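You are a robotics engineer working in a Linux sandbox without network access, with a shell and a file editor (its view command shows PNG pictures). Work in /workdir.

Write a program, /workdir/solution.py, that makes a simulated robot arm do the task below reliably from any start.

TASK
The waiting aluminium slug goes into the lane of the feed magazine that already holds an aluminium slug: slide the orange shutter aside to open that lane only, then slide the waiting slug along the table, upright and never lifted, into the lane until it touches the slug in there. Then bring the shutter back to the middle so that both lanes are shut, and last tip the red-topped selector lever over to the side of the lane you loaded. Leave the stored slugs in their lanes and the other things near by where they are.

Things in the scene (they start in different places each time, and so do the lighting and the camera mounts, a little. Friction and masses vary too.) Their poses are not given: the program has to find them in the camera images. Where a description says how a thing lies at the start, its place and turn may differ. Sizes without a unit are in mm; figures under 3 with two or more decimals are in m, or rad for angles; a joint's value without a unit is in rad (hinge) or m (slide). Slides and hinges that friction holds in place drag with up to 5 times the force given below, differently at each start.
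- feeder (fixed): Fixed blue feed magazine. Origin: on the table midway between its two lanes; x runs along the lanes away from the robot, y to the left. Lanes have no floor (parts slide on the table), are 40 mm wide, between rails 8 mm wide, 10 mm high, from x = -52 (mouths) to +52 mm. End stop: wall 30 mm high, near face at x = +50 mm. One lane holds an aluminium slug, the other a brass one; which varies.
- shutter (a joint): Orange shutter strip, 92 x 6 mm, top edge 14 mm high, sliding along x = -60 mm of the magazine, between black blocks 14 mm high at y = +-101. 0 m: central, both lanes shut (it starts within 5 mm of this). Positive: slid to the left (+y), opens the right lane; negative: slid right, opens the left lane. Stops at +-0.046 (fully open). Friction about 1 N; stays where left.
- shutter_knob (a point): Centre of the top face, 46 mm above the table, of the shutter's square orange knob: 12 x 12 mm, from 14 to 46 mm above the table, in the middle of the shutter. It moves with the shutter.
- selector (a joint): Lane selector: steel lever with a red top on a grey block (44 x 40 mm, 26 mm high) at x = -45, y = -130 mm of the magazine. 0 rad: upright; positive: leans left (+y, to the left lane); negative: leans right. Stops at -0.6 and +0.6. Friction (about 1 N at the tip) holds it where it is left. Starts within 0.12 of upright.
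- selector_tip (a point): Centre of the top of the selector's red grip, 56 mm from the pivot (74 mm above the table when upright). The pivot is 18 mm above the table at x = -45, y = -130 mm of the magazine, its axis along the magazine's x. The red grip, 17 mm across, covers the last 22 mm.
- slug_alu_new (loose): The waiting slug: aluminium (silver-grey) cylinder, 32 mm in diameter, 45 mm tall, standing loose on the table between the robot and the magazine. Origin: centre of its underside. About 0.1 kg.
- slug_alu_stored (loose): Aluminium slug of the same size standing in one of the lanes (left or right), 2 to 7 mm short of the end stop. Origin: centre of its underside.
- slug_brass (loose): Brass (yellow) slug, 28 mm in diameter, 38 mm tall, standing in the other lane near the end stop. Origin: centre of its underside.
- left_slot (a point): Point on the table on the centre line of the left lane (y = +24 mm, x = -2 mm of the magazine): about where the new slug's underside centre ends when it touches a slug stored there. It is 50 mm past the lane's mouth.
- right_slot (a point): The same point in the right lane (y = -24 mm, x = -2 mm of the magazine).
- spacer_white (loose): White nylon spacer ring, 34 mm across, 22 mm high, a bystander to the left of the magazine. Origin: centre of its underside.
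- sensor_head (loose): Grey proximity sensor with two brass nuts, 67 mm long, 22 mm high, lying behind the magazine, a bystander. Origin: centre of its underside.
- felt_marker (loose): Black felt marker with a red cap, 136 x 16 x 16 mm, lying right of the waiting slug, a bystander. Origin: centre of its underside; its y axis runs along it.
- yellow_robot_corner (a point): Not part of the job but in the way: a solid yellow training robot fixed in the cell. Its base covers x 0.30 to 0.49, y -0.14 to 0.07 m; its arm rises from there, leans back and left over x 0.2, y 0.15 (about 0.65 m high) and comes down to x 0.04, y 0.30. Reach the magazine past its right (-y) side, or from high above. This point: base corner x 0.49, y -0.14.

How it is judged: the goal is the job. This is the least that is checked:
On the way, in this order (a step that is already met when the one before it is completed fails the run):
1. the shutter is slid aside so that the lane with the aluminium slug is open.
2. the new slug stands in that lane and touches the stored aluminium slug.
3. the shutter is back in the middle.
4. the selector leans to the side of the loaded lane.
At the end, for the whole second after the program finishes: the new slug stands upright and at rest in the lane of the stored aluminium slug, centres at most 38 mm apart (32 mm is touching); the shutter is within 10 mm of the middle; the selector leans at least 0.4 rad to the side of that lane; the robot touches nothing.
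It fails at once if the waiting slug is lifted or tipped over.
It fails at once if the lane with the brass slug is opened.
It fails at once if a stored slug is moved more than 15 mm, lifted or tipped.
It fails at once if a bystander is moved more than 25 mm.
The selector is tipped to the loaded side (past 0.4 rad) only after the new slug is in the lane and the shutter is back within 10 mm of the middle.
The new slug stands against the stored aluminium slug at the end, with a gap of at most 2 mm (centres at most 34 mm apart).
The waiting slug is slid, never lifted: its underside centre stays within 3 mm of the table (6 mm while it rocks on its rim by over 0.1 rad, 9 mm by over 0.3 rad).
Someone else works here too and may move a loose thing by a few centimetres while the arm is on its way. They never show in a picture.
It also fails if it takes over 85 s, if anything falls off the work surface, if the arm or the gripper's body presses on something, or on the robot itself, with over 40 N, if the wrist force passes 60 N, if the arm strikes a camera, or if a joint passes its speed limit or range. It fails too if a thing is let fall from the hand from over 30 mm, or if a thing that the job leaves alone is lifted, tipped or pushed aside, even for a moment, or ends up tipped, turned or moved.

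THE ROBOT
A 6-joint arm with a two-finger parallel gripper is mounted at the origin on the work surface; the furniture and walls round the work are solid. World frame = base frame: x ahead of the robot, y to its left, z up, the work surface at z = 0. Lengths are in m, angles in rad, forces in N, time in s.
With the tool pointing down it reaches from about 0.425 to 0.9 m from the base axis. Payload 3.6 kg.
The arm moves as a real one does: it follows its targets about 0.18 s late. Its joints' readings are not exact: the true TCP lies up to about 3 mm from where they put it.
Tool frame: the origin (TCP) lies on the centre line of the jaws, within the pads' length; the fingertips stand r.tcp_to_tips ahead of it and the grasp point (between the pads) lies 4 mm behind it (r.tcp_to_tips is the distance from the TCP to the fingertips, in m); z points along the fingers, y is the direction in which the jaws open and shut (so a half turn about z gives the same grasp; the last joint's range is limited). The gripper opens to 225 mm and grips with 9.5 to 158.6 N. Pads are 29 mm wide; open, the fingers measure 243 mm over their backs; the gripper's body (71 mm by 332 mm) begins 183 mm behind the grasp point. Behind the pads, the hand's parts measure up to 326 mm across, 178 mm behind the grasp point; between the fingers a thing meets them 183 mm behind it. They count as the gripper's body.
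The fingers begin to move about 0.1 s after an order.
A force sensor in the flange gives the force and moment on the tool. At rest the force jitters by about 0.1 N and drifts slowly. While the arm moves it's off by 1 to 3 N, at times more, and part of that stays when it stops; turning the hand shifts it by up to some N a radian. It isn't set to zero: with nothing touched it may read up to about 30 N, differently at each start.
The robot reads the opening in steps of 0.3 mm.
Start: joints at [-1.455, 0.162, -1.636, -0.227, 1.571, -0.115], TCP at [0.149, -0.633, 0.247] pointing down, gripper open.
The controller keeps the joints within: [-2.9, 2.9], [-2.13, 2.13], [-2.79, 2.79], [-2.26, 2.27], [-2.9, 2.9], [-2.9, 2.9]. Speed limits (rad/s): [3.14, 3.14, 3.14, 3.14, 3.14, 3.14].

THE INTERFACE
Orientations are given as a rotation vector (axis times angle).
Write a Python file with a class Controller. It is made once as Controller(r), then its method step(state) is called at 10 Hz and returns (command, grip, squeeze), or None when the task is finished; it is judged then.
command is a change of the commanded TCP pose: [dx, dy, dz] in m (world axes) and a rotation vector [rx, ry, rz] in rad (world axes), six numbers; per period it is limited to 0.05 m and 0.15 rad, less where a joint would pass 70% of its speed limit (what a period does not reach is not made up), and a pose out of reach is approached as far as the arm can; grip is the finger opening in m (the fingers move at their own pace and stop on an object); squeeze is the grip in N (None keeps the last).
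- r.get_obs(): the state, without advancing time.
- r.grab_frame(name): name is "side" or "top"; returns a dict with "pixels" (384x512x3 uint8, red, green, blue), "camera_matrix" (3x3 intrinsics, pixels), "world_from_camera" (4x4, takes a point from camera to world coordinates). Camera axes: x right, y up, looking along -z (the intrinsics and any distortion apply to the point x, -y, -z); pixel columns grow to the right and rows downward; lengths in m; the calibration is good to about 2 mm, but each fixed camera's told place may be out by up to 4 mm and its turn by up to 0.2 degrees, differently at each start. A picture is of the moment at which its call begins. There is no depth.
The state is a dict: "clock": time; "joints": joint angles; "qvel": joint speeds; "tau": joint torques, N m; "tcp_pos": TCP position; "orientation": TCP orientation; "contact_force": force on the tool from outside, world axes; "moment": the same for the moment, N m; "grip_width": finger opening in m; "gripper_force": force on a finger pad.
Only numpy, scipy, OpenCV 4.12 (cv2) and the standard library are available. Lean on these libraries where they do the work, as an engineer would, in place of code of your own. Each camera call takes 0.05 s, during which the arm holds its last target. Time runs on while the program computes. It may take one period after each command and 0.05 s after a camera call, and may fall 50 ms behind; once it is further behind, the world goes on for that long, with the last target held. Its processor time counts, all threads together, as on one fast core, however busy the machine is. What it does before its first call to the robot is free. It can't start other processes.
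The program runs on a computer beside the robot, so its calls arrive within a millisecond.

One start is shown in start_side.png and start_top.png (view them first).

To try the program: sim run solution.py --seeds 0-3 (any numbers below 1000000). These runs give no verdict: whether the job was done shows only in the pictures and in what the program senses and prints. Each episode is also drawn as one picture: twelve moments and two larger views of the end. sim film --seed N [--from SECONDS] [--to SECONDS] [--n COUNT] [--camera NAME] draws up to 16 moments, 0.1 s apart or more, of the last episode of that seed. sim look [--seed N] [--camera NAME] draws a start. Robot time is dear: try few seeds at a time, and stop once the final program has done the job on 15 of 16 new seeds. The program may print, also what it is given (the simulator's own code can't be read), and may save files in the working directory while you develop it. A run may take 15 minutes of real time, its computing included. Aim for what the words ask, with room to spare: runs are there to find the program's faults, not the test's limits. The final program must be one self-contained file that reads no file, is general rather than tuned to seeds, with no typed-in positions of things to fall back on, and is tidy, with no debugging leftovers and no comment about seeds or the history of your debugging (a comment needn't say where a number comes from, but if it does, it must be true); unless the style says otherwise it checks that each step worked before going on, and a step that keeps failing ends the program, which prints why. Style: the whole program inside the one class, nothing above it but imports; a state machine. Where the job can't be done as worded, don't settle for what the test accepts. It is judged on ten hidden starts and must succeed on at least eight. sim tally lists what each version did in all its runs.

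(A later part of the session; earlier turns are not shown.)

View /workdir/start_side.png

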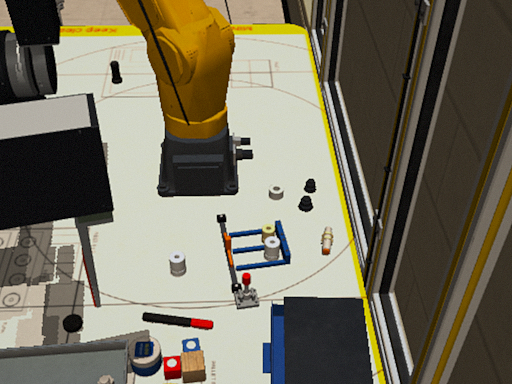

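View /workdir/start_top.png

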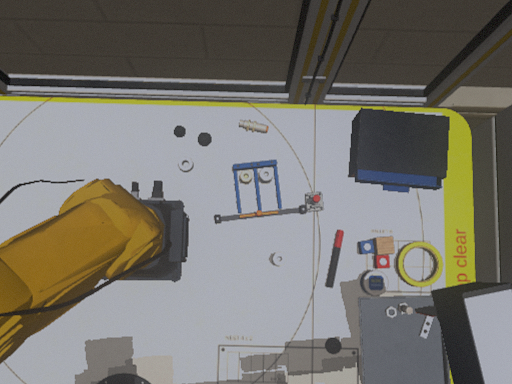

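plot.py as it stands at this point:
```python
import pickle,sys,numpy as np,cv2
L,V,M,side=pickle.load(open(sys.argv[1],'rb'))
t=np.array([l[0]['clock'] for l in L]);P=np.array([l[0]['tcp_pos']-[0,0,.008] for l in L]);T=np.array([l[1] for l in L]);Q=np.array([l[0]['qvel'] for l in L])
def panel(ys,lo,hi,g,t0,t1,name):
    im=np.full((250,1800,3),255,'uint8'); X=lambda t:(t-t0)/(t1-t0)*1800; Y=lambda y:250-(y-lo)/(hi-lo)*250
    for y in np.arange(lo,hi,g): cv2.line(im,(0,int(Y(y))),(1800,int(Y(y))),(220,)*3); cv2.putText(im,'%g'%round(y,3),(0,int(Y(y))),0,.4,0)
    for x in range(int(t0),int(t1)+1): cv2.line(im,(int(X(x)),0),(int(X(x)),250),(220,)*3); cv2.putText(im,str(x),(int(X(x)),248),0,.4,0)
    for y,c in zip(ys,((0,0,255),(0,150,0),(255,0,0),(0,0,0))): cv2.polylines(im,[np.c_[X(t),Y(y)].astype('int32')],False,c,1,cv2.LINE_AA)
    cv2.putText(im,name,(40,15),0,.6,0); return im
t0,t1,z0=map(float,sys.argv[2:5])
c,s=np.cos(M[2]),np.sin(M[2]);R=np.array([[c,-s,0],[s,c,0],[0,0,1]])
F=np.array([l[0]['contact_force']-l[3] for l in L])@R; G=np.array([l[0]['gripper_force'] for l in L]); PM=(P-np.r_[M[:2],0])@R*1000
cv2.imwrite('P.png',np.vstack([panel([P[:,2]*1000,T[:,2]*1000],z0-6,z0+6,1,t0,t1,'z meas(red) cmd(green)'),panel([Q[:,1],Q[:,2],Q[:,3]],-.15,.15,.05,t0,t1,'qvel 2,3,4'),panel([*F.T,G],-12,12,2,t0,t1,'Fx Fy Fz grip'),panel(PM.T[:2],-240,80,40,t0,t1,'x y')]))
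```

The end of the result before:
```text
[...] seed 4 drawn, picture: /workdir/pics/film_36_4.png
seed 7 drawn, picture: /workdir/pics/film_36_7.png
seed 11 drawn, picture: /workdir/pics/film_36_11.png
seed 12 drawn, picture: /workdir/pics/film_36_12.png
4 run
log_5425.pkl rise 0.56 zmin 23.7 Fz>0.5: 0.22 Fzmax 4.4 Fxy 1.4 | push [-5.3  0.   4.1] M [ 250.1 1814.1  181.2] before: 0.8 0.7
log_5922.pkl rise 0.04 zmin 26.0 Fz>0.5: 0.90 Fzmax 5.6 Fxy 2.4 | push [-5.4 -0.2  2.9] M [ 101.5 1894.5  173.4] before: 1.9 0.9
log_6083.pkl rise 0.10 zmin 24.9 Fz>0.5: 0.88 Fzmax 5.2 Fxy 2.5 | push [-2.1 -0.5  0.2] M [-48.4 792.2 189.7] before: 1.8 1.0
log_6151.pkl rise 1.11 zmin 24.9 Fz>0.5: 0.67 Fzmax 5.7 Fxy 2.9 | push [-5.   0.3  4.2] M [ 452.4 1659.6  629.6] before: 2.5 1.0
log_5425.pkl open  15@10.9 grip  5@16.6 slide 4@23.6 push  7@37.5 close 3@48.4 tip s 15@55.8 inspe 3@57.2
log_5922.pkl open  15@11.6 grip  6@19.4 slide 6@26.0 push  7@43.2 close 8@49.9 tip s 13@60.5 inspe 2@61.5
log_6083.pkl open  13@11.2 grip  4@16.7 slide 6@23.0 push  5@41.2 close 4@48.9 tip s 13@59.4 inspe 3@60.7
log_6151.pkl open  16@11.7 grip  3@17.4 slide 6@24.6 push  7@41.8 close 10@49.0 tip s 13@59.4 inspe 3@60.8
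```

```bash
cd /workdir; python3 plot.py log_5425.pkl 16 28 25; cat > exp.txt <<'E'

_f=Controller._find_new_slug
def f(s,v):
    p=_f(s,v)
    if p is not None and not hasattr(s,'lied'):
        s.lied=1; p=p+([0,.028] if s.side>0 else [-.030,0])
    return p
Controller._find_new_slug=f
E
cat head.txt vis.txt dev.txt exp.txt > exp.py; sim run exp.py --seeds 2,5
```

View /workdir/P.png

```text
seed 2: ran (65.25 s, 0.3 s of it while the program computed)
  peaks (forces smoothed over 0.04 s; joint_speed as a share of its limit): {'wrist_N': 17.49, 'joint_speed': 0.4}; upsets: ['slug_alu_new was moved 19 mm at 1.9 s']
  printed:
    0.0 survey
    0.1 open shutter
    knob 0.015512000000000001 0.016660448357277608 [-2.77555756e-17  0.00000000e+00  3.50000000e-01]
    offset [-0.0004262  -0.00368741]
    shutter 0.040000000000000084
    slug [-0.21625 -0.02   ]
    13.7 grip slug
    Trying again after state 'grip slug': the fingers met something on the way down.
    slug [-0.18725 -0.01875]
    25.9 slide slug
    handover [-0.06903932 -0.02429003] [-1.57079633  0.04        0.        ]
    31.1 push slug home
    push True -0.0044710679469231185 [ 0.   -0.04  0.12]
    44.0 close shutter
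    knob 0.015235 0.016660448357277608 [0.   0.   0.35]
    shutter 0.0010000000000000495
    54.0 tip selector
    sel True 0.0023054538367607426
    60.9 inspect
    Done: right lane loaded, slugs' centres 32.2 mm apart, shutter at 1 mm, selector at -0.62 rad.
    63.8 done
    log_6146.pkl [ 0.61467416 -0.29764096 -0.11507218]
seed 5: ran (72.13 s, 0.28 s of it while the program computed)
  peaks (forces smoothed over 0.04 s; joint_speed as a share of its limit): {'wrist_N': 13.39, 'joint_speed': 0.36}
  printed:
    0.0 survey
    0.1 open shutter
    knob 0.014958 0.016223190429500923 [2.77555756e-17 0.00000000e+00 2.50000000e-01]
    offset [-0.0001141  -0.00178343]
    shutter -0.04399999999999999
    slug [-0.22675  0.087  ]
    14.1 grip slug
    Trying again after state 'grip slug': the slug was not gripped squarely.
    slug [-0.2285   0.05775]
    30.5 slide slug
    handover [-0.08104535  0.02368901] [-1.57079633  0.2         0.        ]
    36.2 push slug home
    push True -0.001570045002094199 [ 0.   -0.04  0.28]
    50.5 close shutter
    knob 0.014958 0.016223190429500923 [0.   0.   0.25]
    shutter 0.0010000000000000495
    60.2 tip selector
    sel True 0.004909789065432862
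    67.7 inspect
    Done: left lane loaded, slugs' centres 31.8 mm apart, shutter at -1 mm, selector at 0.60 rad.
    70.7 done
    log_6276.pkl [ 0.62764449 -0.2933606  -0.06389301]
seed 2 drawn, picture: /workdir/pics/film_38_2.png
seed 5 drawn, picture: /workdir/pics/film_38_5.png
2 run
```

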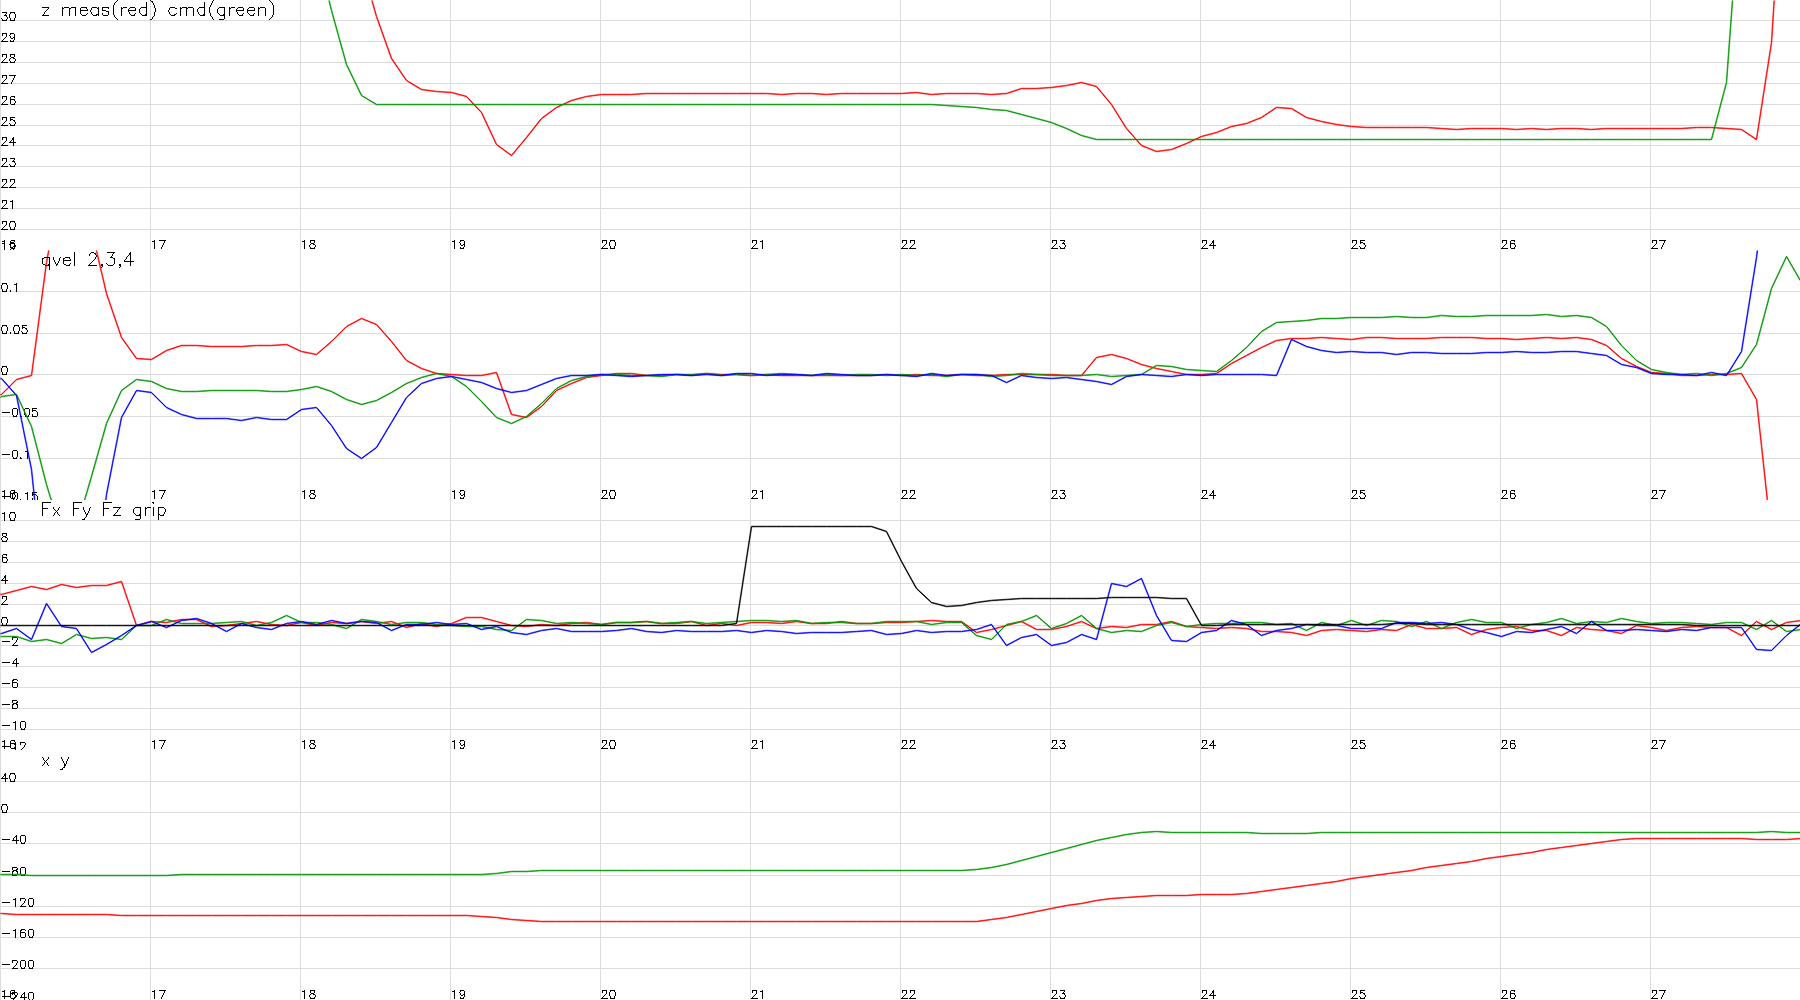

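```bash
cd /workdir; cat solution.py | head -330; awk 'length>120' solution.py
```

```bash
cd /workdir; tail -n +331 solution.py; for c in $(grep -oE '^    [A-Z_]+ =' solution.py | tr -d ' ='); do [ $(grep -c "\b$c\b" solution.py) -lt 2 ] && echo unused $c; done
```

```text
import itertools

import cv2
import numpy as np
from scipy import optimize
from scipy.spatial.transform import Rotation


class Controller:
    """Loads the waiting aluminium slug into the lane that already holds one.

    A state machine: each state is a generator that yields one command a period and returns the
    name of the next state. Units are m, rad, N and s. A "point" is in the magazine's frame, a
    "place" in the world's.

    The hand's "attitude" is (heading, pitch, roll). The heading is the direction along the pads, so
    at the magazine's heading the jaws close across a lane. Pitch leans the hand that way and keeps
    the pads vertical; roll leans it to the right of that. The hand leans only as far as it must to
    keep the arm off the yellow robot and the wall.

    The cameras and the arm can disagree by more than a lane's clearance. Feeling the shutter's stop
    measures that disagreement across the lanes, and later moves are corrected for it.
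    """

    PERIOD = 0.1
    TIME_LIMIT = 83.0
    TRIES = 3

    # The fixed cell. The yellow robot's frame has its x axis the way that its arm leans.
    WORK_AREA = ((0.36, 0.78), (-0.50, -0.03))
    YELLOW_ROBOT = np.array([0.395, -0.025, 0.33])
    YELLOW_ROBOT_HEADING = 2.4
    WALL_X = 0.732
    AMPLE_CLEARANCE = 0.020

    # The magazine and the parts.
    LANE_Y = 0.024
    END_STOP_X = 0.050
    SHUTTER_X = -0.060
    SHUTTER_TRAVEL = 0.046
    LINE_UP_X = -0.105
    HAND_OVER_X = -0.033
    WAITING_AREA = ((-0.31, -0.075), (-0.19, 0.14))
    PIVOT = np.array([-0.045, -0.130, 0.018])
    SELECTOR_STOP = 0.6
    SELECTOR_RADIUS = 0.0085
    KNOB_WIDTH = 0.012
    KNOB_TOP = 0.046
    SLUG_WIDTH = 0.032
    SLUG_HEIGHT = 0.045

    # The arm and the hand.
    SHOULDER_HEIGHT = 0.280
    UPPER_ARM = 0.4294
    FOREARM = 0.3445
    TOOL_LENGTH = 0.388         # from the fingertips to the axis of the wrist's tube
    WRIST_LENGTH = 0.241
    WRIST_OFFSET = 0.075        # of the tube, to the left of the base's axis
    PAD_WIDTH = 0.029
    FINGER_THICKNESS = 0.009
    KNOB_OPENING = 0.042
    KNOB_PLAY = 0.002
    SLUG_OPENING = 0.070
    SQUEEZE = 9.5
    PINCH = 2.5

    # Heights of the fingertips above the table.
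    LOOK_OUT_HEIGHT = 0.140
    TRAVEL_HEIGHT = 0.100
    HOP_HEIGHT = 0.064
    HOVER_HEIGHT = 0.052
    SELECTOR_HEIGHT = 0.058
    KNOB_HEIGHT = 0.020
    GRIP_HEIGHT = 0.026
    PUSH_HEIGHT = 0.021

    def __init__(self, r):
        self.r = r
        self.obs = r.get_obs()
        self.states = {
            "survey": self._survey,
            "open shutter": self._open_shutter,
            "grip slug": self._grip_slug,
            "slide slug": self._slide_slug,
            "push slug home": self._push_slug_home,
            "close shutter": self._close_shutter,
            "tip selector": self._tip_selector,
            "inspect": self._inspect,
        }
        self.state = "survey"
        self.activity = self._survey()
        self.failures = dict.fromkeys(self.states, 0)

        # What the arm has been told so far; the target is for the fingertips.
        self.rotation = Rotation.from_rotvec(self.obs["orientation"])
        self.attitude = np.array([self.rotation.as_euler("xyz")[2], 0, 0])
        self.target = self._tip()
        self.opening = self.obs["grip_width"]
        self.home = self.target, self.attitude
        self.zero_force = self.obs["contact_force"]

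        # What has been found out so far.
        self.camera_shift = {"top": np.zeros(2), "side": np.zeros(2)}
        self.correction = np.zeros(2)   # from a place seen to the arm's reading for that place
        self.magazine = None            # x, y and heading, as the cameras see it
        self.side = None                # +1 if the left lane is to be loaded, -1 for the right
        self.lane_y = None
        self.knob_width = None          # as the jaws measured it
        self.slug = None
        self.shutter = None
        self.selector = None

    def step(self, state):
        self.obs = state
        if state["clock"] > self.TIME_LIMIT:
            print(f"Stopped in state '{self.state}': out of time.")
            return None
        while self.state in self.states:
            try:
                return next(self.activity), self.opening, self.SQUEEZE
            except StopIteration as finished:
                self.state = finished.value
                if self.state in self.states:
                    self.activity = self.states[self.state]()
        return None

    def _retry(self, reason, state=None):
        """The state to go on with after a failed check; one that keeps failing ends the program."""
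        self.failures[self.state] += 1
        if self.failures[self.state] >= self.TRIES:
            print(f"Stopped in state '{self.state}': {reason}.")
            return "failed"
        print(f"Trying again after state '{self.state}': {reason}.")
        return state or self.state

    # ------------------------------------------------------------------ states

    def _survey(self):
        """Find the magazine and the lane to load, and bring the two cameras into agreement."""
        yield from self._wait(0.1)
        top, side = self._view("top"), self._view("side")
        self.magazine = self._find_magazine(top)
        if self.magazine is None:
            return self._retry("the magazine is not to be seen")
        left, right = self._yellowness(top, self.LANE_Y), self._yellowness(top, -self.LANE_Y)
        if abs(left - right) < 0.03:
            return self._retry("brass and aluminium cannot be told apart")
        self.side = 1 if left < right else -1
        self.lane_y = self.side * self.LANE_Y
        window = self._around((0.030, self.lane_y), 0.016)
        from_top, from_side = self._find_slug(top, window), self._find_slug(side, window)
        self.shutter, self.selector = self._find_shutter(top), self._find_selector(top)
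        if any(found is None for found in (from_top, from_side, self.shutter, self.selector)):
            return self._retry("the stored slug, the shutter or the selector is not to be seen")
        # The cameras meet part way; the slanting side camera is trusted less in y.
        apart = self._to_world(from_side) - self._to_world(from_top)
        self.camera_shift["top"] = apart * [0.5, 0.3]
        self.camera_shift["side"] = self.camera_shift["top"] - apart
        self.magazine[:2] += self.camera_shift["top"]
        return "open shutter"

    def _open_shutter(self):
        """Slide the shutter to its stop, which also shows the arm where the lanes are."""
        stop = np.array([self.SHUTTER_X, -self.side * self.SHUTTER_TRAVEL])
        if not (yield from self._take_knob()):
            return self._retry("the knob was not gripped")
        yield from self._move(self._knob_place(stop[1] + self.side * 0.008, self.attitude), speed=0.04, limit=18)
        felt = yield from self._feel(-self.side * self._axis(1), 0.022, 10)
        offset = self._knob_offset(stop)
        yield from self._let_go(self.KNOB_OPENING)
        if not (yield from self._shutter_is_at(stop[1])) or not felt or np.linalg.norm(offset) > 0.014:
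            return self._retry("the shutter did not reach its stop")
        self.correction = offset
        return "grip slug"

    def _grip_slug(self):
        """Take a fresh look, as the slug may have been moved, and pinch it."""
        self.slug = yield from self._look(self._find_new_slug)
        if self.slug is None:
            return self._retry("the waiting slug is not to be seen")
        if self.slug[0] > -0.070:
            return "push slug home"
        route = [self._place(point, self.GRIP_HEIGHT) for point in (self.slug, *self._way_to_lane(self.slug))]
        # Shoulder and elbow stick when they change direction, and the hand dips by millimetres.
        # A short level run-up, inwards or outwards as the slide will start, gets that over first.
        outwards = np.r_[route[0][:2], 0] / np.linalg.norm(route[0][:2])
        start = route[0] - np.copysign(0.010, (route[1] - route[0]) @ outwards) * outwards
        self.opening = self.SLUG_OPENING
        if not (yield from self._come_down(start, self._grip_attitude([start, *route]))):
            yield from self._rise()
            return self._retry("the fingers met something on the way down")
        yield from self._move(route[0], speed=0.03, limit=8)
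        width = yield from self._close(self.SLUG_WIDTH)
        if abs(width - self.SLUG_WIDTH) > 0.0015:
            yield from self._let_go(self.SLUG_OPENING)
            return self._retry("the slug was not gripped squarely")
        self.opening = width - 0.0005
        yield from self._wait(0.2)
        for _ in range(15):
            if abs(self.obs["gripper_force"] - self.PINCH) < 1:
                break
            self._pinch()
            yield from self._wait(0.1)
        return "slide slug"

    def _slide_slug(self):
        """Line the slug up with the lane and slide it on for as far as the hand has room."""
        free = True
        for point in self._way_to_lane(self.slug):
            free = free and (yield from self._slide(point, 0.06))
        onward = np.arange(self.LINE_UP_X, self.HAND_OVER_X + 0.001, 0.004)[1:]
        room = self._clearance([self._place((x, self.lane_y), self.target[2]) for x in onward], [self.attitude])[0]
        onward = onward[np.minimum.accumulate(room) > 0.015]
        if free and onward.size:
            end = (onward[-1], self.lane_y)
            if np.isclose(self.magazine[2] - self.attitude[0], np.pi / 2):
                # The rear pad can simply push, which leaves the slug free to follow the rails.
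                self.opening = self.SLUG_WIDTH + 0.0015
                yield from self._wait(0.2)
                free = yield from self._move(self._place(end, self.target[2]), speed=0.03, limit=8)
            else:
                free = yield from self._slide(end, 0.03)
        self.slug = self._hand_point()
        yield from self._let_go(self.SLUG_WIDTH + 0.010, self.HOP_HEIGHT)
        if not free:
            yield from self._rise()
            return self._retry("the slug jammed or slipped out", "grip slug")
        return "push slug home"

    def _push_slug_home(self):
        """Push the slug with the closed fingertips until the stored slug and the end stop resist."""
        home_x = self.END_STOP_X - 1.5 * self.SLUG_WIDTH
        attitude, behind = self._push_attitude(self.slug[0] - 0.010, home_x + 0.005)

        def pushing_place(x):
            return self._place((x - behind, self.lane_y), self.PUSH_HEIGHT)

        self.opening = 0.0
        if not (yield from self._come_down(pushing_place(self.slug[0] - 0.010), attitude)):
            yield from self._rise()
            return self._retry("the fingers met something behind the slug", "grip slug")
        near = pushing_place(max(home_x - 0.012, self.slug[0] - 0.010))
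        free = yield from self._move(near, speed=0.03, limit=6)
        self.zero_force = self.obs["contact_force"]
        felt = free and (yield from self._feel(self._axis(0), 0.024, 2.5, 0.003))
        past = self._hand_point()[0] + behind - home_x
        yield from self._move(self.target - 0.012 * self._axis(0), speed=0.06)
        yield from self._rise()
        if not felt or abs(past) > 0.010:
            return self._retry("the slug did not come up against the stored one", "grip slug")
        return "close shutter"

    def _close_shutter(self):
        if not (yield from self._take_knob()):
            return self._retry("the knob was not gripped")
        middle = self._knob_place(-np.copysign(self.KNOB_PLAY / 2, self.shutter), self.attitude)
        yield from self._move(middle, speed=0.04, limit=18)
        yield from self._let_go(self.KNOB_OPENING)
        if not (yield from self._shutter_is_at(0)):
            return self._retry("the shutter is not in the middle")
        return "tip selector"

    def _tip_selector(self):
        """Push the lever over to its stop with the back of the closed fingers."""
        def pushing_place(lean, gap):
            reach = (self.SELECTOR_HEIGHT - self.PIVOT[2]) * np.tan(lean) - self.SELECTOR_RADIUS / np.cos(lean)
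            y = self.PIVOT[1] + self.side * (reach - self.FINGER_THICKNESS - gap)
            return self._place((self.PIVOT[0], y), self.SELECTOR_HEIGHT)

        self.opening = 0.0
        start = pushing_place(min(self.side * self.selector, 0), 0.014)
        attitudes = [(self.magazine[2], 0, roll) for roll in np.arange(0, 0.26, 0.05)]
        room = self._clearance([start, pushing_place(self.SELECTOR_STOP, 0)], attitudes).min(1)
        yield from self._travel(start, self._choose(attitudes, room))
        self.zero_force = self.obs["contact_force"]
        if not (yield from self._move(start, speed=0.06, limit=8)):
            yield from self._rise()
            return self._retry("something is in the way beside the selector")
        direction = self.side * self._axis(1)
        yield from self._move(pushing_place(self.SELECTOR_STOP, 0.002), speed=0.03, limit=15)
        felt = yield from self._feel(direction, 0.012, 11)
        yield from self._move(self.target - 0.014 * direction, speed=0.06)
        return "inspect"

    def _inspect(self):
        """Draw back out of the top camera's way and check the whole job."""
        yield from self._travel(*self.home)
        top = self._view("top")
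        shutter, selector = self._find_shutter(top), self._find_selector(top)
        stored = self._find_slug(top, self._around((0.032, self.lane_y), 0.010))
        new = self._find_slug(top, self._around((0.0, self.lane_y), 0.012))
        if any(found is None for found in (shutter, selector, stored, new)):
            return self._retry("the shutter, the selector or a loaded slug is not to be seen")
        self.shutter, self.selector = shutter, selector
        apart = np.linalg.norm(self._bore(top, stored) - self._bore(top, new))
        if apart > self.SLUG_WIDTH + 0.002:
            return self._retry(f"the slugs' centres are seen {apart * 1000:.1f} mm apart")
        if abs(shutter) > 0.007:
            return self._retry("the shutter is not in the middle", "close shutter")
        if self.side * selector < 0.48:
            return self._retry("the selector does not lean far enough", "tip selector")
        print(f"Done: {'left' if self.side > 0 else 'right'} lane loaded, slugs' centres {apart * 1000:.1f} mm apart, "
              f"shutter at {shutter * 1000:.0f} mm, selector at {selector:.2f} rad.")
        return "done"

    # ------------------------------------------------------------------ shared steps and checks

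    def _take_knob(self):
        """Grip the shutter's knob, then leave it some play so that the hand cannot bind on it."""
        attitude = self._knob_attitude()
        # A little towards the middle, so that closing does not force the shutter against its stop.
        place = self._knob_place(0.95 * self.shutter, attitude)
        self.opening = self.KNOB_OPENING
        if (yield from self._come_down(place, attitude)):
            expected = self._knob_span() + (self.KNOB_TOP - self.target[2]) * np.sin(attitude[2])
            self.knob_width = yield from self._close(expected)
            if abs(self.knob_width - expected) < 0.005:
                self.opening = self.knob_width + self.KNOB_PLAY
                yield from self._wait(0.2)
                return True
        yield from self._let_go(self.KNOB_OPENING)
        yield from self._shutter_is_at(self.shutter)
        return False

    def _knob_span(self):
        """The width of the knob's top face, measured the way the jaws close."""
        return self.KNOB_WIDTH * np.abs(self._frame(self.attitude - [self.magazine[2], 0, 0])[:2, 1]).sum()

    def _knob_offset(self, point):
        """With the knob pressed to its stop: from where it was seen to where it is felt, across the jaws."""
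```

```text
        across = self._frame(self.attitude)[:, 1]
        play = self.obs["grip_width"] - self.knob_width
        # The left pad, which leans over the knob if either does, measured it at its top edge.
        left_pad = self._tip() @ across + (self.knob_width + self.side * play) / 2
        left_edge = np.r_[self._to_world(point), self.KNOB_TOP] @ across + self._knob_span() / 2
        return (left_pad - left_edge) * across[:2] / (across[:2] @ across[:2])

    def _look(self, find, expected=lambda found: True):
        """Look from the side; in case the arm or its shadow was in the way, draw back for a second look."""
        found = find(self._view("side"))
        if found is None or not expected(found):
            yield from self._travel(*self.home)
            found = find(self._view("side"))
        return found

    def _shutter_is_at(self, y):
        """Lift the hand upright out of the side camera's way and see where the shutter is."""
        def there(seen):
            return abs(seen - y) < 0.008

        places = [self._place((x, -self.LANE_Y), self.LOOK_OUT_HEIGHT) for x in (-0.03, -0.06, -0.09)]
        attitudes = [(self.magazine[2] - skew, 0, 0) for skew in (0, 0.2, 0.4, 0.6)]
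        attitude, place = self._choose(list(itertools.product(attitudes, places)),
                                       self._clearance(places, attitudes).ravel())
        yield from self._travel(place, attitude)
        seen = yield from self._look(self._find_shutter, there)
        if seen is None:
            return False
        self.shutter = y if there(seen) else seen
        return there(seen)

    def _find_new_slug(self, view):
        """Look in front of the magazine, then in the open lane."""
        slug = self._find_slug(view, self.WAITING_AREA)
        if slug is None:
            slug = self._find_slug(view, ((self.WAITING_AREA[0][1], 0.008), (self.lane_y - 0.010, self.lane_y + 0.010)))
        return slug

    # ------------------------------------------------------------------ planning

    def _way_to_lane(self, slug):
        """Points that take the slug to the front of the lane, clear of the shutter."""
        back_away = [(self.LINE_UP_X, slug[1])] if slug[0] > self.LINE_UP_X + 0.005 else []
        return back_away + [(self.LINE_UP_X, self.lane_y)]

    def _knob_place(self, y, attitude):
        """Where the fingertips go to hold the knob, high enough for the open fingers to clear the strip."""
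        height = self.KNOB_HEIGHT + max(self._droop(attitude, self.KNOB_OPENING), 0.005)
        middle = self._place((self.SHUTTER_X, y), (self.KNOB_TOP + height) / 2)
        along_tool = self._frame(attitude)[:, 2]
        return middle + along_tool * (height - middle[2]) / along_tool[2]

    def _knob_attitude(self):
        """Clear over the shutter's travel. Jaws square to it measure its stop best, so skew is a last resort."""
        options = sorted(self._box((0, -0.15, -0.3), (0, -0.06, 0.06, -0.12), np.arange(0, 0.41, 0.05)),
                         key=lambda option: abs(option).sum())
        attitudes = np.array(options) + [self.magazine[2], 0, 0]
        travel = [self._place((self.SHUTTER_X, y), height) for y in (self.shutter, -self.side * self.SHUTTER_TRAVEL, 0)
                  for height in (self.KNOB_HEIGHT + 0.005, self.HOP_HEIGHT)]
        room = np.minimum(self._clearance(travel, attitudes).min(1), self.AMPLE_CLEARANCE)
        return self._choose(attitudes, room - 0.03 * (self.magazine[2] - attitudes[:, 0]))

    def _grip_attitude(self, places):
        """For gripping and lining up: jaws along the lane, unless a finger would come down on the knob."""
        attitudes = [(self.magazine[2] - np.pi / 2 + turn, pitch, 0)
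                     for turn in sorted(np.arange(-0.6, 1.6, 0.15), key=abs) for pitch in np.arange(0, 0.41, 0.04)]
        knob = self._place((self.SHUTTER_X, self.shutter), self.GRIP_HEIGHT)
        to_knob = np.array([(knob - np.array(places[:2]))[:, :2] @ self._turn(a[0]) for a in attitudes])
        fingers = np.array([self.PAD_WIDTH / 2, self.SLUG_OPENING / 2 + self.FINGER_THICKNESS])
        beside_knob = self._box_distance(to_knob, -fingers, fingers).min(1)
        return self._choose(attitudes, np.minimum(self._clearance(places, attitudes).min(1), beside_knob))

    def _push_attitude(self, from_x, to_x):
        """Push with a finger's back or with both fingers' edges, whichever has room.

        The hand leans back a little, so that only the fingertips touch and the slugs are pushed low.
        Also gives how far the fingertips' middle is then behind the slug's.
        """
        heading, leans = self.magazine[2], np.arange(0, 0.41, 0.04)
        options = [((heading - np.pi / 2, lean, 0.05), self.FINGER_THICKNESS) for lean in leans]
        options += [((heading, -0.04, lean), self.PAD_WIDTH / 2) for lean in leans]
        options = [(*attitude, reach + self.SLUG_WIDTH / 2) for attitude, reach in options]
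        room = [self._clearance([self._place((x - option[3], self.lane_y), self.PUSH_HEIGHT)
                                 for x in np.linspace(from_x, to_x, 4)], [option[:3]]).min() for option in options]
        best = self._choose(options, room)
        return best[:3], best[3]

    def _detour(self, goal, attitude):
        """How far to bow a move out sideways so that the turning hand keeps clear on the way."""
        shares = np.linspace(0.1, 0.9, 9)[:, None]
        attitudes = self.attitude + shares * (attitude - self.attitude)
        line = self.target + shares * (goal - self.target)
        bows = sorted(self._box((0, -0.02, -0.04, -0.06), (0, -0.025, -0.05), (0,)), key=np.linalg.norm)
        room = [self._clearance(line + 4 * shares * (1 - shares) * bow, attitudes).diagonal().min() for bow in bows]
        return self._choose(bows, room)

    def _choose(self, options, room):
        """The first option with ample room, or else the one with the most."""
        return np.array(options[np.argmax(np.minimum(room, self.AMPLE_CLEARANCE))])

    def _clearance(self, places, attitudes):
        """How far arm and hand stay from the yellow robot and the wall, by attitude and place."""
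        tips = np.array(places)[None, :, None]
        frames = self._frame(attitudes)
        along_tool = frames[:, None, None, :, 2]

        # The joints' places: the wrist's tube is square to the tool, in the plane that the arm swings.
        wrist = tips + self.TOOL_LENGTH * along_tool
        x, y = wrist[..., 0], wrist[..., 1]
        swing = np.arctan2(y, x) - np.arcsin(self.WRIST_OFFSET / np.hypot(x, y))
        up = np.array([0, 0, 1.0])
        ahead = np.stack([np.cos(swing), np.sin(swing), 0 * swing], -1)
        left = np.cross(up, ahead)
        along_tube = np.cross(left, along_tool)
        along_tube /= np.linalg.norm(along_tube, axis=-1, keepdims=True)
        tube_root = wrist - self.WRIST_LENGTH * along_tube
        reach, rise = (tube_root * ahead).sum(-1, keepdims=True), tube_root[..., 2:] - self.SHOULDER_HEIGHT
        span = np.hypot(reach, rise)
        cosine = (self.UPPER_ARM ** 2 + span ** 2 - self.FOREARM ** 2) / (2 * self.UPPER_ARM * span)
        lean = np.arctan2(reach, rise) - np.arccos(np.clip(cosine, -1, 1))
        elbow = self.SHOULDER_HEIGHT * up + self.UPPER_ARM * (np.sin(lean) * ahead + np.cos(lean) * up)

        # Points on the tube's axis, and on the housings' rims, the upper arm's edge and the hand's body.
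        tube = wrist - np.linspace(0, self.WRIST_LENGTH - 0.03, 12)[:, None] * along_tube
        angles = np.linspace(0, 2 * np.pi, 16, endpoint=False)[:, None]
        ring = np.cos(angles) * ahead + np.sin(angles) * up
        rims = [tube_root + 0.050 * ring + offset * left for offset in (0.008, -0.03, -0.07)]
        rims += [elbow + 0.055 * ring + offset * left for offset in (0.157, 0.125)]
        edge = elbow + 0.122 * left + 0.04 * ahead
        edge = edge - np.linspace(0.05, 0.25, 6)[:, None] * (np.sin(lean) * ahead + np.cos(lean) * up)
        body = self._box((-0.0355, 0.0355), np.linspace(-0.166, 0.166, 13), (0.19, 0.25, 0.31))
        body = tips + (body @ frames.transpose(0, 2, 1))[:, None]
        return np.min([self._robot_distance(tube).min(2) - 0.042,
                       self._robot_distance(np.concatenate([*rims, edge, body], 2)).min(2),
                       self.WALL_X - body[..., 0].max(2),
                       self.WALL_X - (wrist + 0.05 * along_tool)[..., 0, 0] - 0.036], axis=0)

    def _robot_distance(self, places):
        """To the yellow robot, taken as a column, a shoulder, a leaning upper arm and an elbow."""
        local = (places - self.YELLOW_ROBOT) @ Rotation.from_euler("z", self.YELLOW_ROBOT_HEADING).as_matrix()
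        leaning = local @ Rotation.from_euler("y", -np.pi / 4).as_matrix()
        about_elbow = np.stack([np.hypot(leaning[..., 0] - 0.31, leaning[..., 2]), leaning[..., 1]], -1)
        return np.min([np.maximum(np.hypot(local[..., 0], local[..., 1]) - 0.085, local[..., 2]),
                       self._box_distance(local, (-0.07, -0.078, -0.08), (0.065, 0.078, 0.055)),
                       self._box_distance(leaning, (0, -0.048, -0.06), (0.31, 0.048, 0.07)),
                       self._box_distance(leaning, (0.15, -0.068, -0.06), (0.31, 0.068, 0.06)),
                       self._box_distance(about_elbow, (-0.078, -0.07), (0.078, 0.07))], axis=0)

    # ------------------------------------------------------------------ geometry

    @staticmethod
    def _turn(angle):
        c, s = np.cos(angle), np.sin(angle)
        return np.array([[c, -s], [s, c]])

    @staticmethod
    def _frame(attitude):
        """The hand's axes as columns: along the pads, across the jaws, and up along the fingers."""
        return Rotation.from_euler("ZYX", attitude).as_matrix()

    def _droop(self, attitude, opening):
        """How far the lowest corner of a leaning hand's fingers is below the fingertips' middle."""
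        return np.abs(self._frame(attitude)[2, :2]) @ [self.PAD_WIDTH / 2, opening / 2 + self.FINGER_THICKNESS]

    @staticmethod
    def _box(x, y, z):
        return np.array(list(itertools.product(x, y, z)))

    @staticmethod
    def _box_distance(points, low, high):
        outside = np.maximum(low - points, points - high)
        return np.linalg.norm(np.maximum(outside, 0), axis=-1) + np.minimum(outside.max(-1), 0)

    @staticmethod
    def _around(point, reach):
        return [(value - reach, value + reach) for value in point]

    def _to_world(self, xy, pose=None):
        pose = self.magazine if pose is None else pose
        return np.asarray(xy) @ self._turn(pose[2]).T + pose[:2]

    def _to_magazine(self, xy):
        return (np.asarray(xy) - self.magazine[:2]) @ self._turn(self.magazine[2])

    def _axis(self, index):
        """One of the magazine's level axes in the world."""
        return np.r_[self._turn(self.magazine[2])[:, index], 0]

    def _place(self, point, height):
        """Where to send the fingertips for a point of the magazine's frame."""
        return np.r_[self._to_world(point) + self.correction, height]

    def _hand_point(self):
        return self._to_magazine(self._tip()[:2] - self.correction)

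    # ------------------------------------------------------------------ motion

    def _tip(self):
        return self.obs["tcp_pos"] + Rotation.from_rotvec(self.obs["orientation"]).apply([0, 0, self.r.tcp_to_tips])

    def _force(self):
        return self.obs["contact_force"] - self.zero_force

    def _command(self, target, attitude=None):
        """The change of TCP pose that takes the fingertips' target and the attitude to new values."""
        attitude = self.attitude if attitude is None else attitude
        rotation = Rotation.from_euler("ZYX", attitude + [0, 0, np.pi])
        tips = [0, 0, self.r.tcp_to_tips]
        shift = target - rotation.apply(tips) - (self.target - self.rotation.apply(tips))
        turn = (rotation * self.rotation.inv()).as_rotvec()
        self.target, self.attitude, self.rotation = target, attitude, rotation
        return np.r_[shift, turn]

    def _wait(self, seconds):
        for _ in range(round(seconds / self.PERIOD)):
            yield np.zeros(6)

    def _ramp(self, seconds):
        """The shares of a move that are done after each period: easing in and out, then settling."""
        steps = np.convolve(np.ones(max(int(np.ceil(seconds / self.PERIOD)), 1)), np.hanning(6)[1:-1])
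        return np.r_[np.cumsum(steps) / steps.sum(), 1, 1, 1]

    def _move(self, goal, attitude=None, speed=0.35, limit=np.inf, bow=np.zeros(3)):
        """Move in a straight or bowed line; a force over the limit halts the arm and gives False."""
        start, first = self.target, self.attitude
        turn = np.zeros(3) if attitude is None else attitude - first
        length = np.linalg.norm(goal - start) + 3 * np.linalg.norm(bow)
        for share in self._ramp(max(length / speed, np.linalg.norm(turn * [1, 2, 2]) / 1.2)):
            if np.linalg.norm(self._force()) > limit:
                yield self._command(self._tip())
                return False
            yield self._command(start + share * (goal - start) + 4 * share * (1 - share) * bow, first + share * turn)
        return True

    def _rise(self, height=TRAVEL_HEIGHT):
        if self.target[2] < height - 0.001:
            yield from self._move(np.r_[self.target[:2], height], speed=0.2)

    def _travel(self, goal, attitude):
        """Go to above a place at the travel height, or higher; a short hop stays at its height."""
        above = np.r_[goal[:2], max(goal[2], self.TRAVEL_HEIGHT)]
        if np.linalg.norm(goal[:2] - self.target[:2]) < 0.05 and self.target[2] >= self.HOP_HEIGHT - 0.001:
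            above[2] = max(goal[2], self.target[2])
        else:
            yield from self._rise()
        yield from self._move(above, attitude, bow=self._detour(above, attitude))

    def _come_down(self, goal, attitude):
        """Go to a place from above, slowly past the tops of slugs and knob; False if something is met."""
        yield from self._travel(goal, attitude)
        yield from self._move(np.r_[goal[:2], self.HOVER_HEIGHT + self._droop(attitude, self.opening)], speed=0.2)
        self.zero_force = self.obs["contact_force"]
        while self.target[2] > self.SLUG_HEIGHT - 0.006:
            if np.linalg.norm(self._force()) > 6:
                return False
            yield self._command(self.target - [0, 0, 0.0014])
        return (yield from self._move(goal, speed=0.04, limit=8))

    def _feel(self, direction, distance, force, speed=0.005):
        """Creep in a direction until something resists with the force; False if nothing does."""
        start = self.target
        while (self.target - start) @ direction < distance:
            resistance = -self._force() @ direction
            # The wrist's reading wanders while the arm moves, so a finger must confirm a small force.
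            if resistance > force + 3 or (resistance > force and self.obs["gripper_force"] > force / 4):
                yield self._command(self.target - 2 * speed * self.PERIOD * direction)
                yield from self._wait(0.2)
                return True
            yield self._command(self.target + speed * self.PERIOD * direction)
        return False

    def _slide(self, point, speed):
        """Slide the pinched slug to a point; False if it jams or slips out."""
        start, lowest = self.target[:2], self._tip()[2]
        way = self._place(point, 0)[:2] - start
        for share in self._ramp(np.linalg.norm(way) / speed):
            if np.linalg.norm(self._force()[:2]) > 12 or self.obs["gripper_force"] < 0.1 * self.PINCH:
                yield self._command(self._tip())
                return False
            # To keep the slug on the table the hand sinks a little on the way, and more if it has crept up.
            place = start + share * way
            lowest = min(lowest, self._tip()[2])
            sink = 0.012 * np.linalg.norm(place - self.target[:2]) + 0.6 * max(self._tip()[2] - lowest - 0.0001, 0)
            self._pinch()
            yield self._command(np.r_[place, max(self.target[2] - sink, self.GRIP_HEIGHT - 0.006)])
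        return True

    def _pinch(self):
        """Trim the opening towards a grip so light that the slug slips before it is pressed hard."""
        self.opening += 2e-5 * (self.obs["gripper_force"] - self.PINCH)

    def _close(self, width):
        """Close gently on a thing of about this width and give the width reached."""
        while self.opening > width - 0.006:
            self.opening -= 0.004
            yield from self._wait(0.1)
        self.opening = 0.0
        yield from self._wait(0.3)
        return self.obs["grip_width"]

    def _let_go(self, opening, height=TRAVEL_HEIGHT):
        self.opening = opening
        yield from self._wait(0.4)
        yield from self._rise(height)

    # ------------------------------------------------------------------ vision

    def _view(self, camera):
        """A picture averaged over a few frames, with the projection that belongs to it."""
        frames = [self.r.grab_frame(camera) for _ in range(3)]
        pose = frames[0]["world_from_camera"].copy()
        pose[:2, 3] += self.camera_shift[camera]
        projection = frames[0]["camera_matrix"] @ np.diag([1, -1, -1]) @ np.linalg.inv(pose)[:3]
        pixels = np.mean([f["pixels"] for f in frames], axis=0, dtype=np.float32)
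        return pixels, projection

    @staticmethod
    def _project(projection, points):
        q = points @ projection[:, :3].T + projection[:, 3]
        return q[..., :2] / q[..., 2:]

    def _plan_view(self, view, pose, window, height):
        """A window of a level plane redrawn at 1 mm a pixel; rows run along x, columns along y."""
        (x0, x1), (y0, y1) = window
        grid = np.stack(np.meshgrid(np.arange(x0, x1, 0.001), np.arange(y0, y1, 0.001), indexing="ij"), -1)
        points = np.dstack([self._to_world(grid, pose), np.full(grid.shape[:2], height)])
        where = self._project(view[1], points).astype(np.float32)
        return cv2.remap(view[0], where, None, cv2.INTER_CUBIC, borderMode=cv2.BORDER_REPLICATE), grid

    @staticmethod
    def _colour(pixels, name):
        """How strongly each pixel has the named colour, from 0 to 1."""
        r, g, b = np.moveaxis(pixels, -1, 0)
        excess = {"blue": b - r, "orange": r - b, "red": r - 1.3 * g}[name]
        strength = np.clip((excess / (r + g + b + 30) - 0.09) / 0.14, 0, 1)
        if name == "orange":
            # By hue, orange lies between the red of the pads and the lever and the yellow of brass.
            strength *= np.interp((g - b) / (np.abs(r - b) + 1), (0.20, 0.27, 0.55, 0.65), (0, 1, 1, 0))
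        return strength

    def _overlap(self, view, colour, solids, pose):
        """Correlation between a coloured mask and the outline of convex solids on the magazine."""
        outlines = [self._project(view[1], np.c_[self._to_world(s[:, :2], pose), s[:, 2]]) for s in solids]
        corners = np.vstack(outlines)
        low = np.maximum(np.floor(corners.min(0)).astype(int) - 8, 0)
        high = np.ceil(corners.max(0)).astype(int) + 9
        seen = colour[low[1]:high[1], low[0]:high[0]]
        if not seen.any():
            return 0.0
        fine = 6
        canvas = np.zeros((seen.shape[0] * fine, seen.shape[1] * fine), np.uint8)
        for outline in outlines:
            hull = cv2.convexHull(np.round(((outline - low + 0.5) * fine - 0.5) * 16).astype(np.int32))
            cv2.fillConvexPoly(canvas, hull, 255, shift=4)
        drawn = cv2.resize(canvas, seen.shape[::-1], interpolation=cv2.INTER_AREA).astype(np.float32)
        return float((drawn * seen).sum() / (np.linalg.norm(drawn) * np.linalg.norm(seen) + 1e-6))

    def _find_magazine(self, view):
        """The magazine's x, y and heading from its blue rails and end stop, or None."""
        plan, grid = self._plan_view(view, np.zeros(3), self.WORK_AREA, 0.01)
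        blue = self._colour(plan, "blue")
        offsets = np.stack(np.meshgrid(*[np.arange(-75, 76) * 0.001] * 2, indexing="ij"), -1)
        matches = []
        for heading in np.arange(-0.5, 0.51, 0.05):
            x, y = np.moveaxis(offsets @ self._turn(heading), -1, 0)
            solid = (abs(y) < 0.004) | (abs(y) > 0.044) | (x > self.END_STOP_X)
            shape = (solid & (x > -0.052) & (x < 0.062) & (abs(y) < 0.052)).astype(np.float32)
            _, score, _, (column, row) = cv2.minMaxLoc(cv2.matchTemplate(blue, shape - shape.mean(), cv2.TM_CCORR))
            matches.append((score, *grid[row + 75, column + 75], heading))
        guess = np.array(max(matches)[1:])
        solids = [self._box((-0.052, 0.052), (y - 0.004, y + 0.004), (0, 0.01)) for y in (-0.048, 0, 0.048)]
        solids.append(self._box((0.05, 0.06), (-0.052, 0.052), (0, 0.03)))
        blue = self._colour(view[0], "blue")
        simplex = guess + np.vstack([np.zeros(3), np.diag([0.003, 0.003, 0.03])])
        fit = optimize.minimize(lambda pose: -self._overlap(view, blue, solids, pose), guess, method="Nelder-Mead",
                                options={"initial_simplex": simplex, "xatol": 2e-4, "fatol": 1e-3})
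        return fit.x if -fit.fun > 0.65 else None

    def _find_slug(self, view, window):
        """The centre of an aluminium slug's top in a window of the magazine's frame, or None."""
        border = 24
        plan, grid = self._plan_view(view, self.magazine, np.array(window) + [-border / 1000, border / 1000],
                                     self.SLUG_HEIGHT)
        grey = cv2.GaussianBlur(plan.mean(-1), (0, 0), 1.2)
        # The bore is a dark spot inside a ring that is bright all the way round.
        ring = cv2.circle(np.zeros((23, 23), np.uint8), (11, 11), 10, 1)
        contrast = ((cv2.erode(grey, ring) - grey) / np.median(grey))[border:-border, border:-border]
        bore = np.array(np.unravel_index(contrast.argmax(), contrast.shape)) + border
        if contrast.max() < 0.2:
            return None
        # Shade in the bore pulls the spot off centre, so the rim has the last word.
        angles = np.linspace(0, 2 * np.pi, 48, endpoint=False)
        spokes = np.c_[np.cos(angles), np.sin(angles)]
        steps = np.arange(-4, 4.1, 0.25)
        centres = bore + np.array(list(itertools.product(steps, steps)))

        def circle(radius):
            where = (centres[:, None] + radius * spokes)[..., ::-1].astype(np.float32)
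            return cv2.remap(plan, where, None, cv2.INTER_LINEAR)

        edge = np.sqrt(np.linalg.norm(circle(14.3) - circle(17.3), axis=-1)).mean(1)
        return grid[0, 0] + centres[edge.argmax()] * 0.001

    def _bore(self, view, slug):
        """The middle of a slug's dark bore. Unlike the rim's, it is not shifted by a neighbouring slug."""
        plan, grid = self._plan_view(view, self.magazine, self._around(slug, 0.0095), self.SLUG_HEIGHT)
        grey, inside = plan.mean(-1), np.linalg.norm(grid - slug, axis=-1) < 0.0085
        darkness = np.maximum(np.median(grey[~inside]) - grey[inside], 0) + 1e-6
        return np.average(grid[inside], axis=0, weights=darkness)

    def _yellowness(self, view, y):
        """Colour of the top of the slug that is stored in a lane."""
        plan, _ = self._plan_view(view, self.magazine, ((0.022, 0.040), (y - 0.009, y + 0.009)), 0.04)
        r, g, b = np.moveaxis(plan, -1, 0)
        return np.median((r + g - 2 * b) / (r + g + b))

    def _best_fit(self, view, colour, shape_at, values):
        """The joint value at which a coloured part best fits the picture, or None."""
        mask = self._colour(view[0], colour)
        scores = [self._overlap(view, mask, shape_at(v), self.magazine) for v in values]
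        return values[np.argmax(scores)] if max(scores) > 0.6 else None

    def _find_shutter(self, view):
        def shutter(y):
            return [self._box((-0.063, -0.057), (y - 0.046, y + 0.046), (0.002, 0.014)),
                    self._box((-0.066, -0.054), (y - 0.006, y + 0.006), (0.014, 0.046))]

        return self._best_fit(view, "orange", shutter, np.arange(-0.054, 0.0541, 0.001))

    def _find_selector(self, view):
        angles = np.linspace(0, 2 * np.pi, 12, endpoint=False)
        grip = np.array([(0.0085 * np.cos(a), 0.0085 * np.sin(a), z) for a in angles for z in (0.034, 0.056)])

        def selector(lean):
            return [Rotation.from_rotvec([-lean, 0, 0]).apply(grip) + self.PIVOT]

        return self._best_fit(view, "red", selector, np.arange(-0.76, 0.761, 0.02))
```

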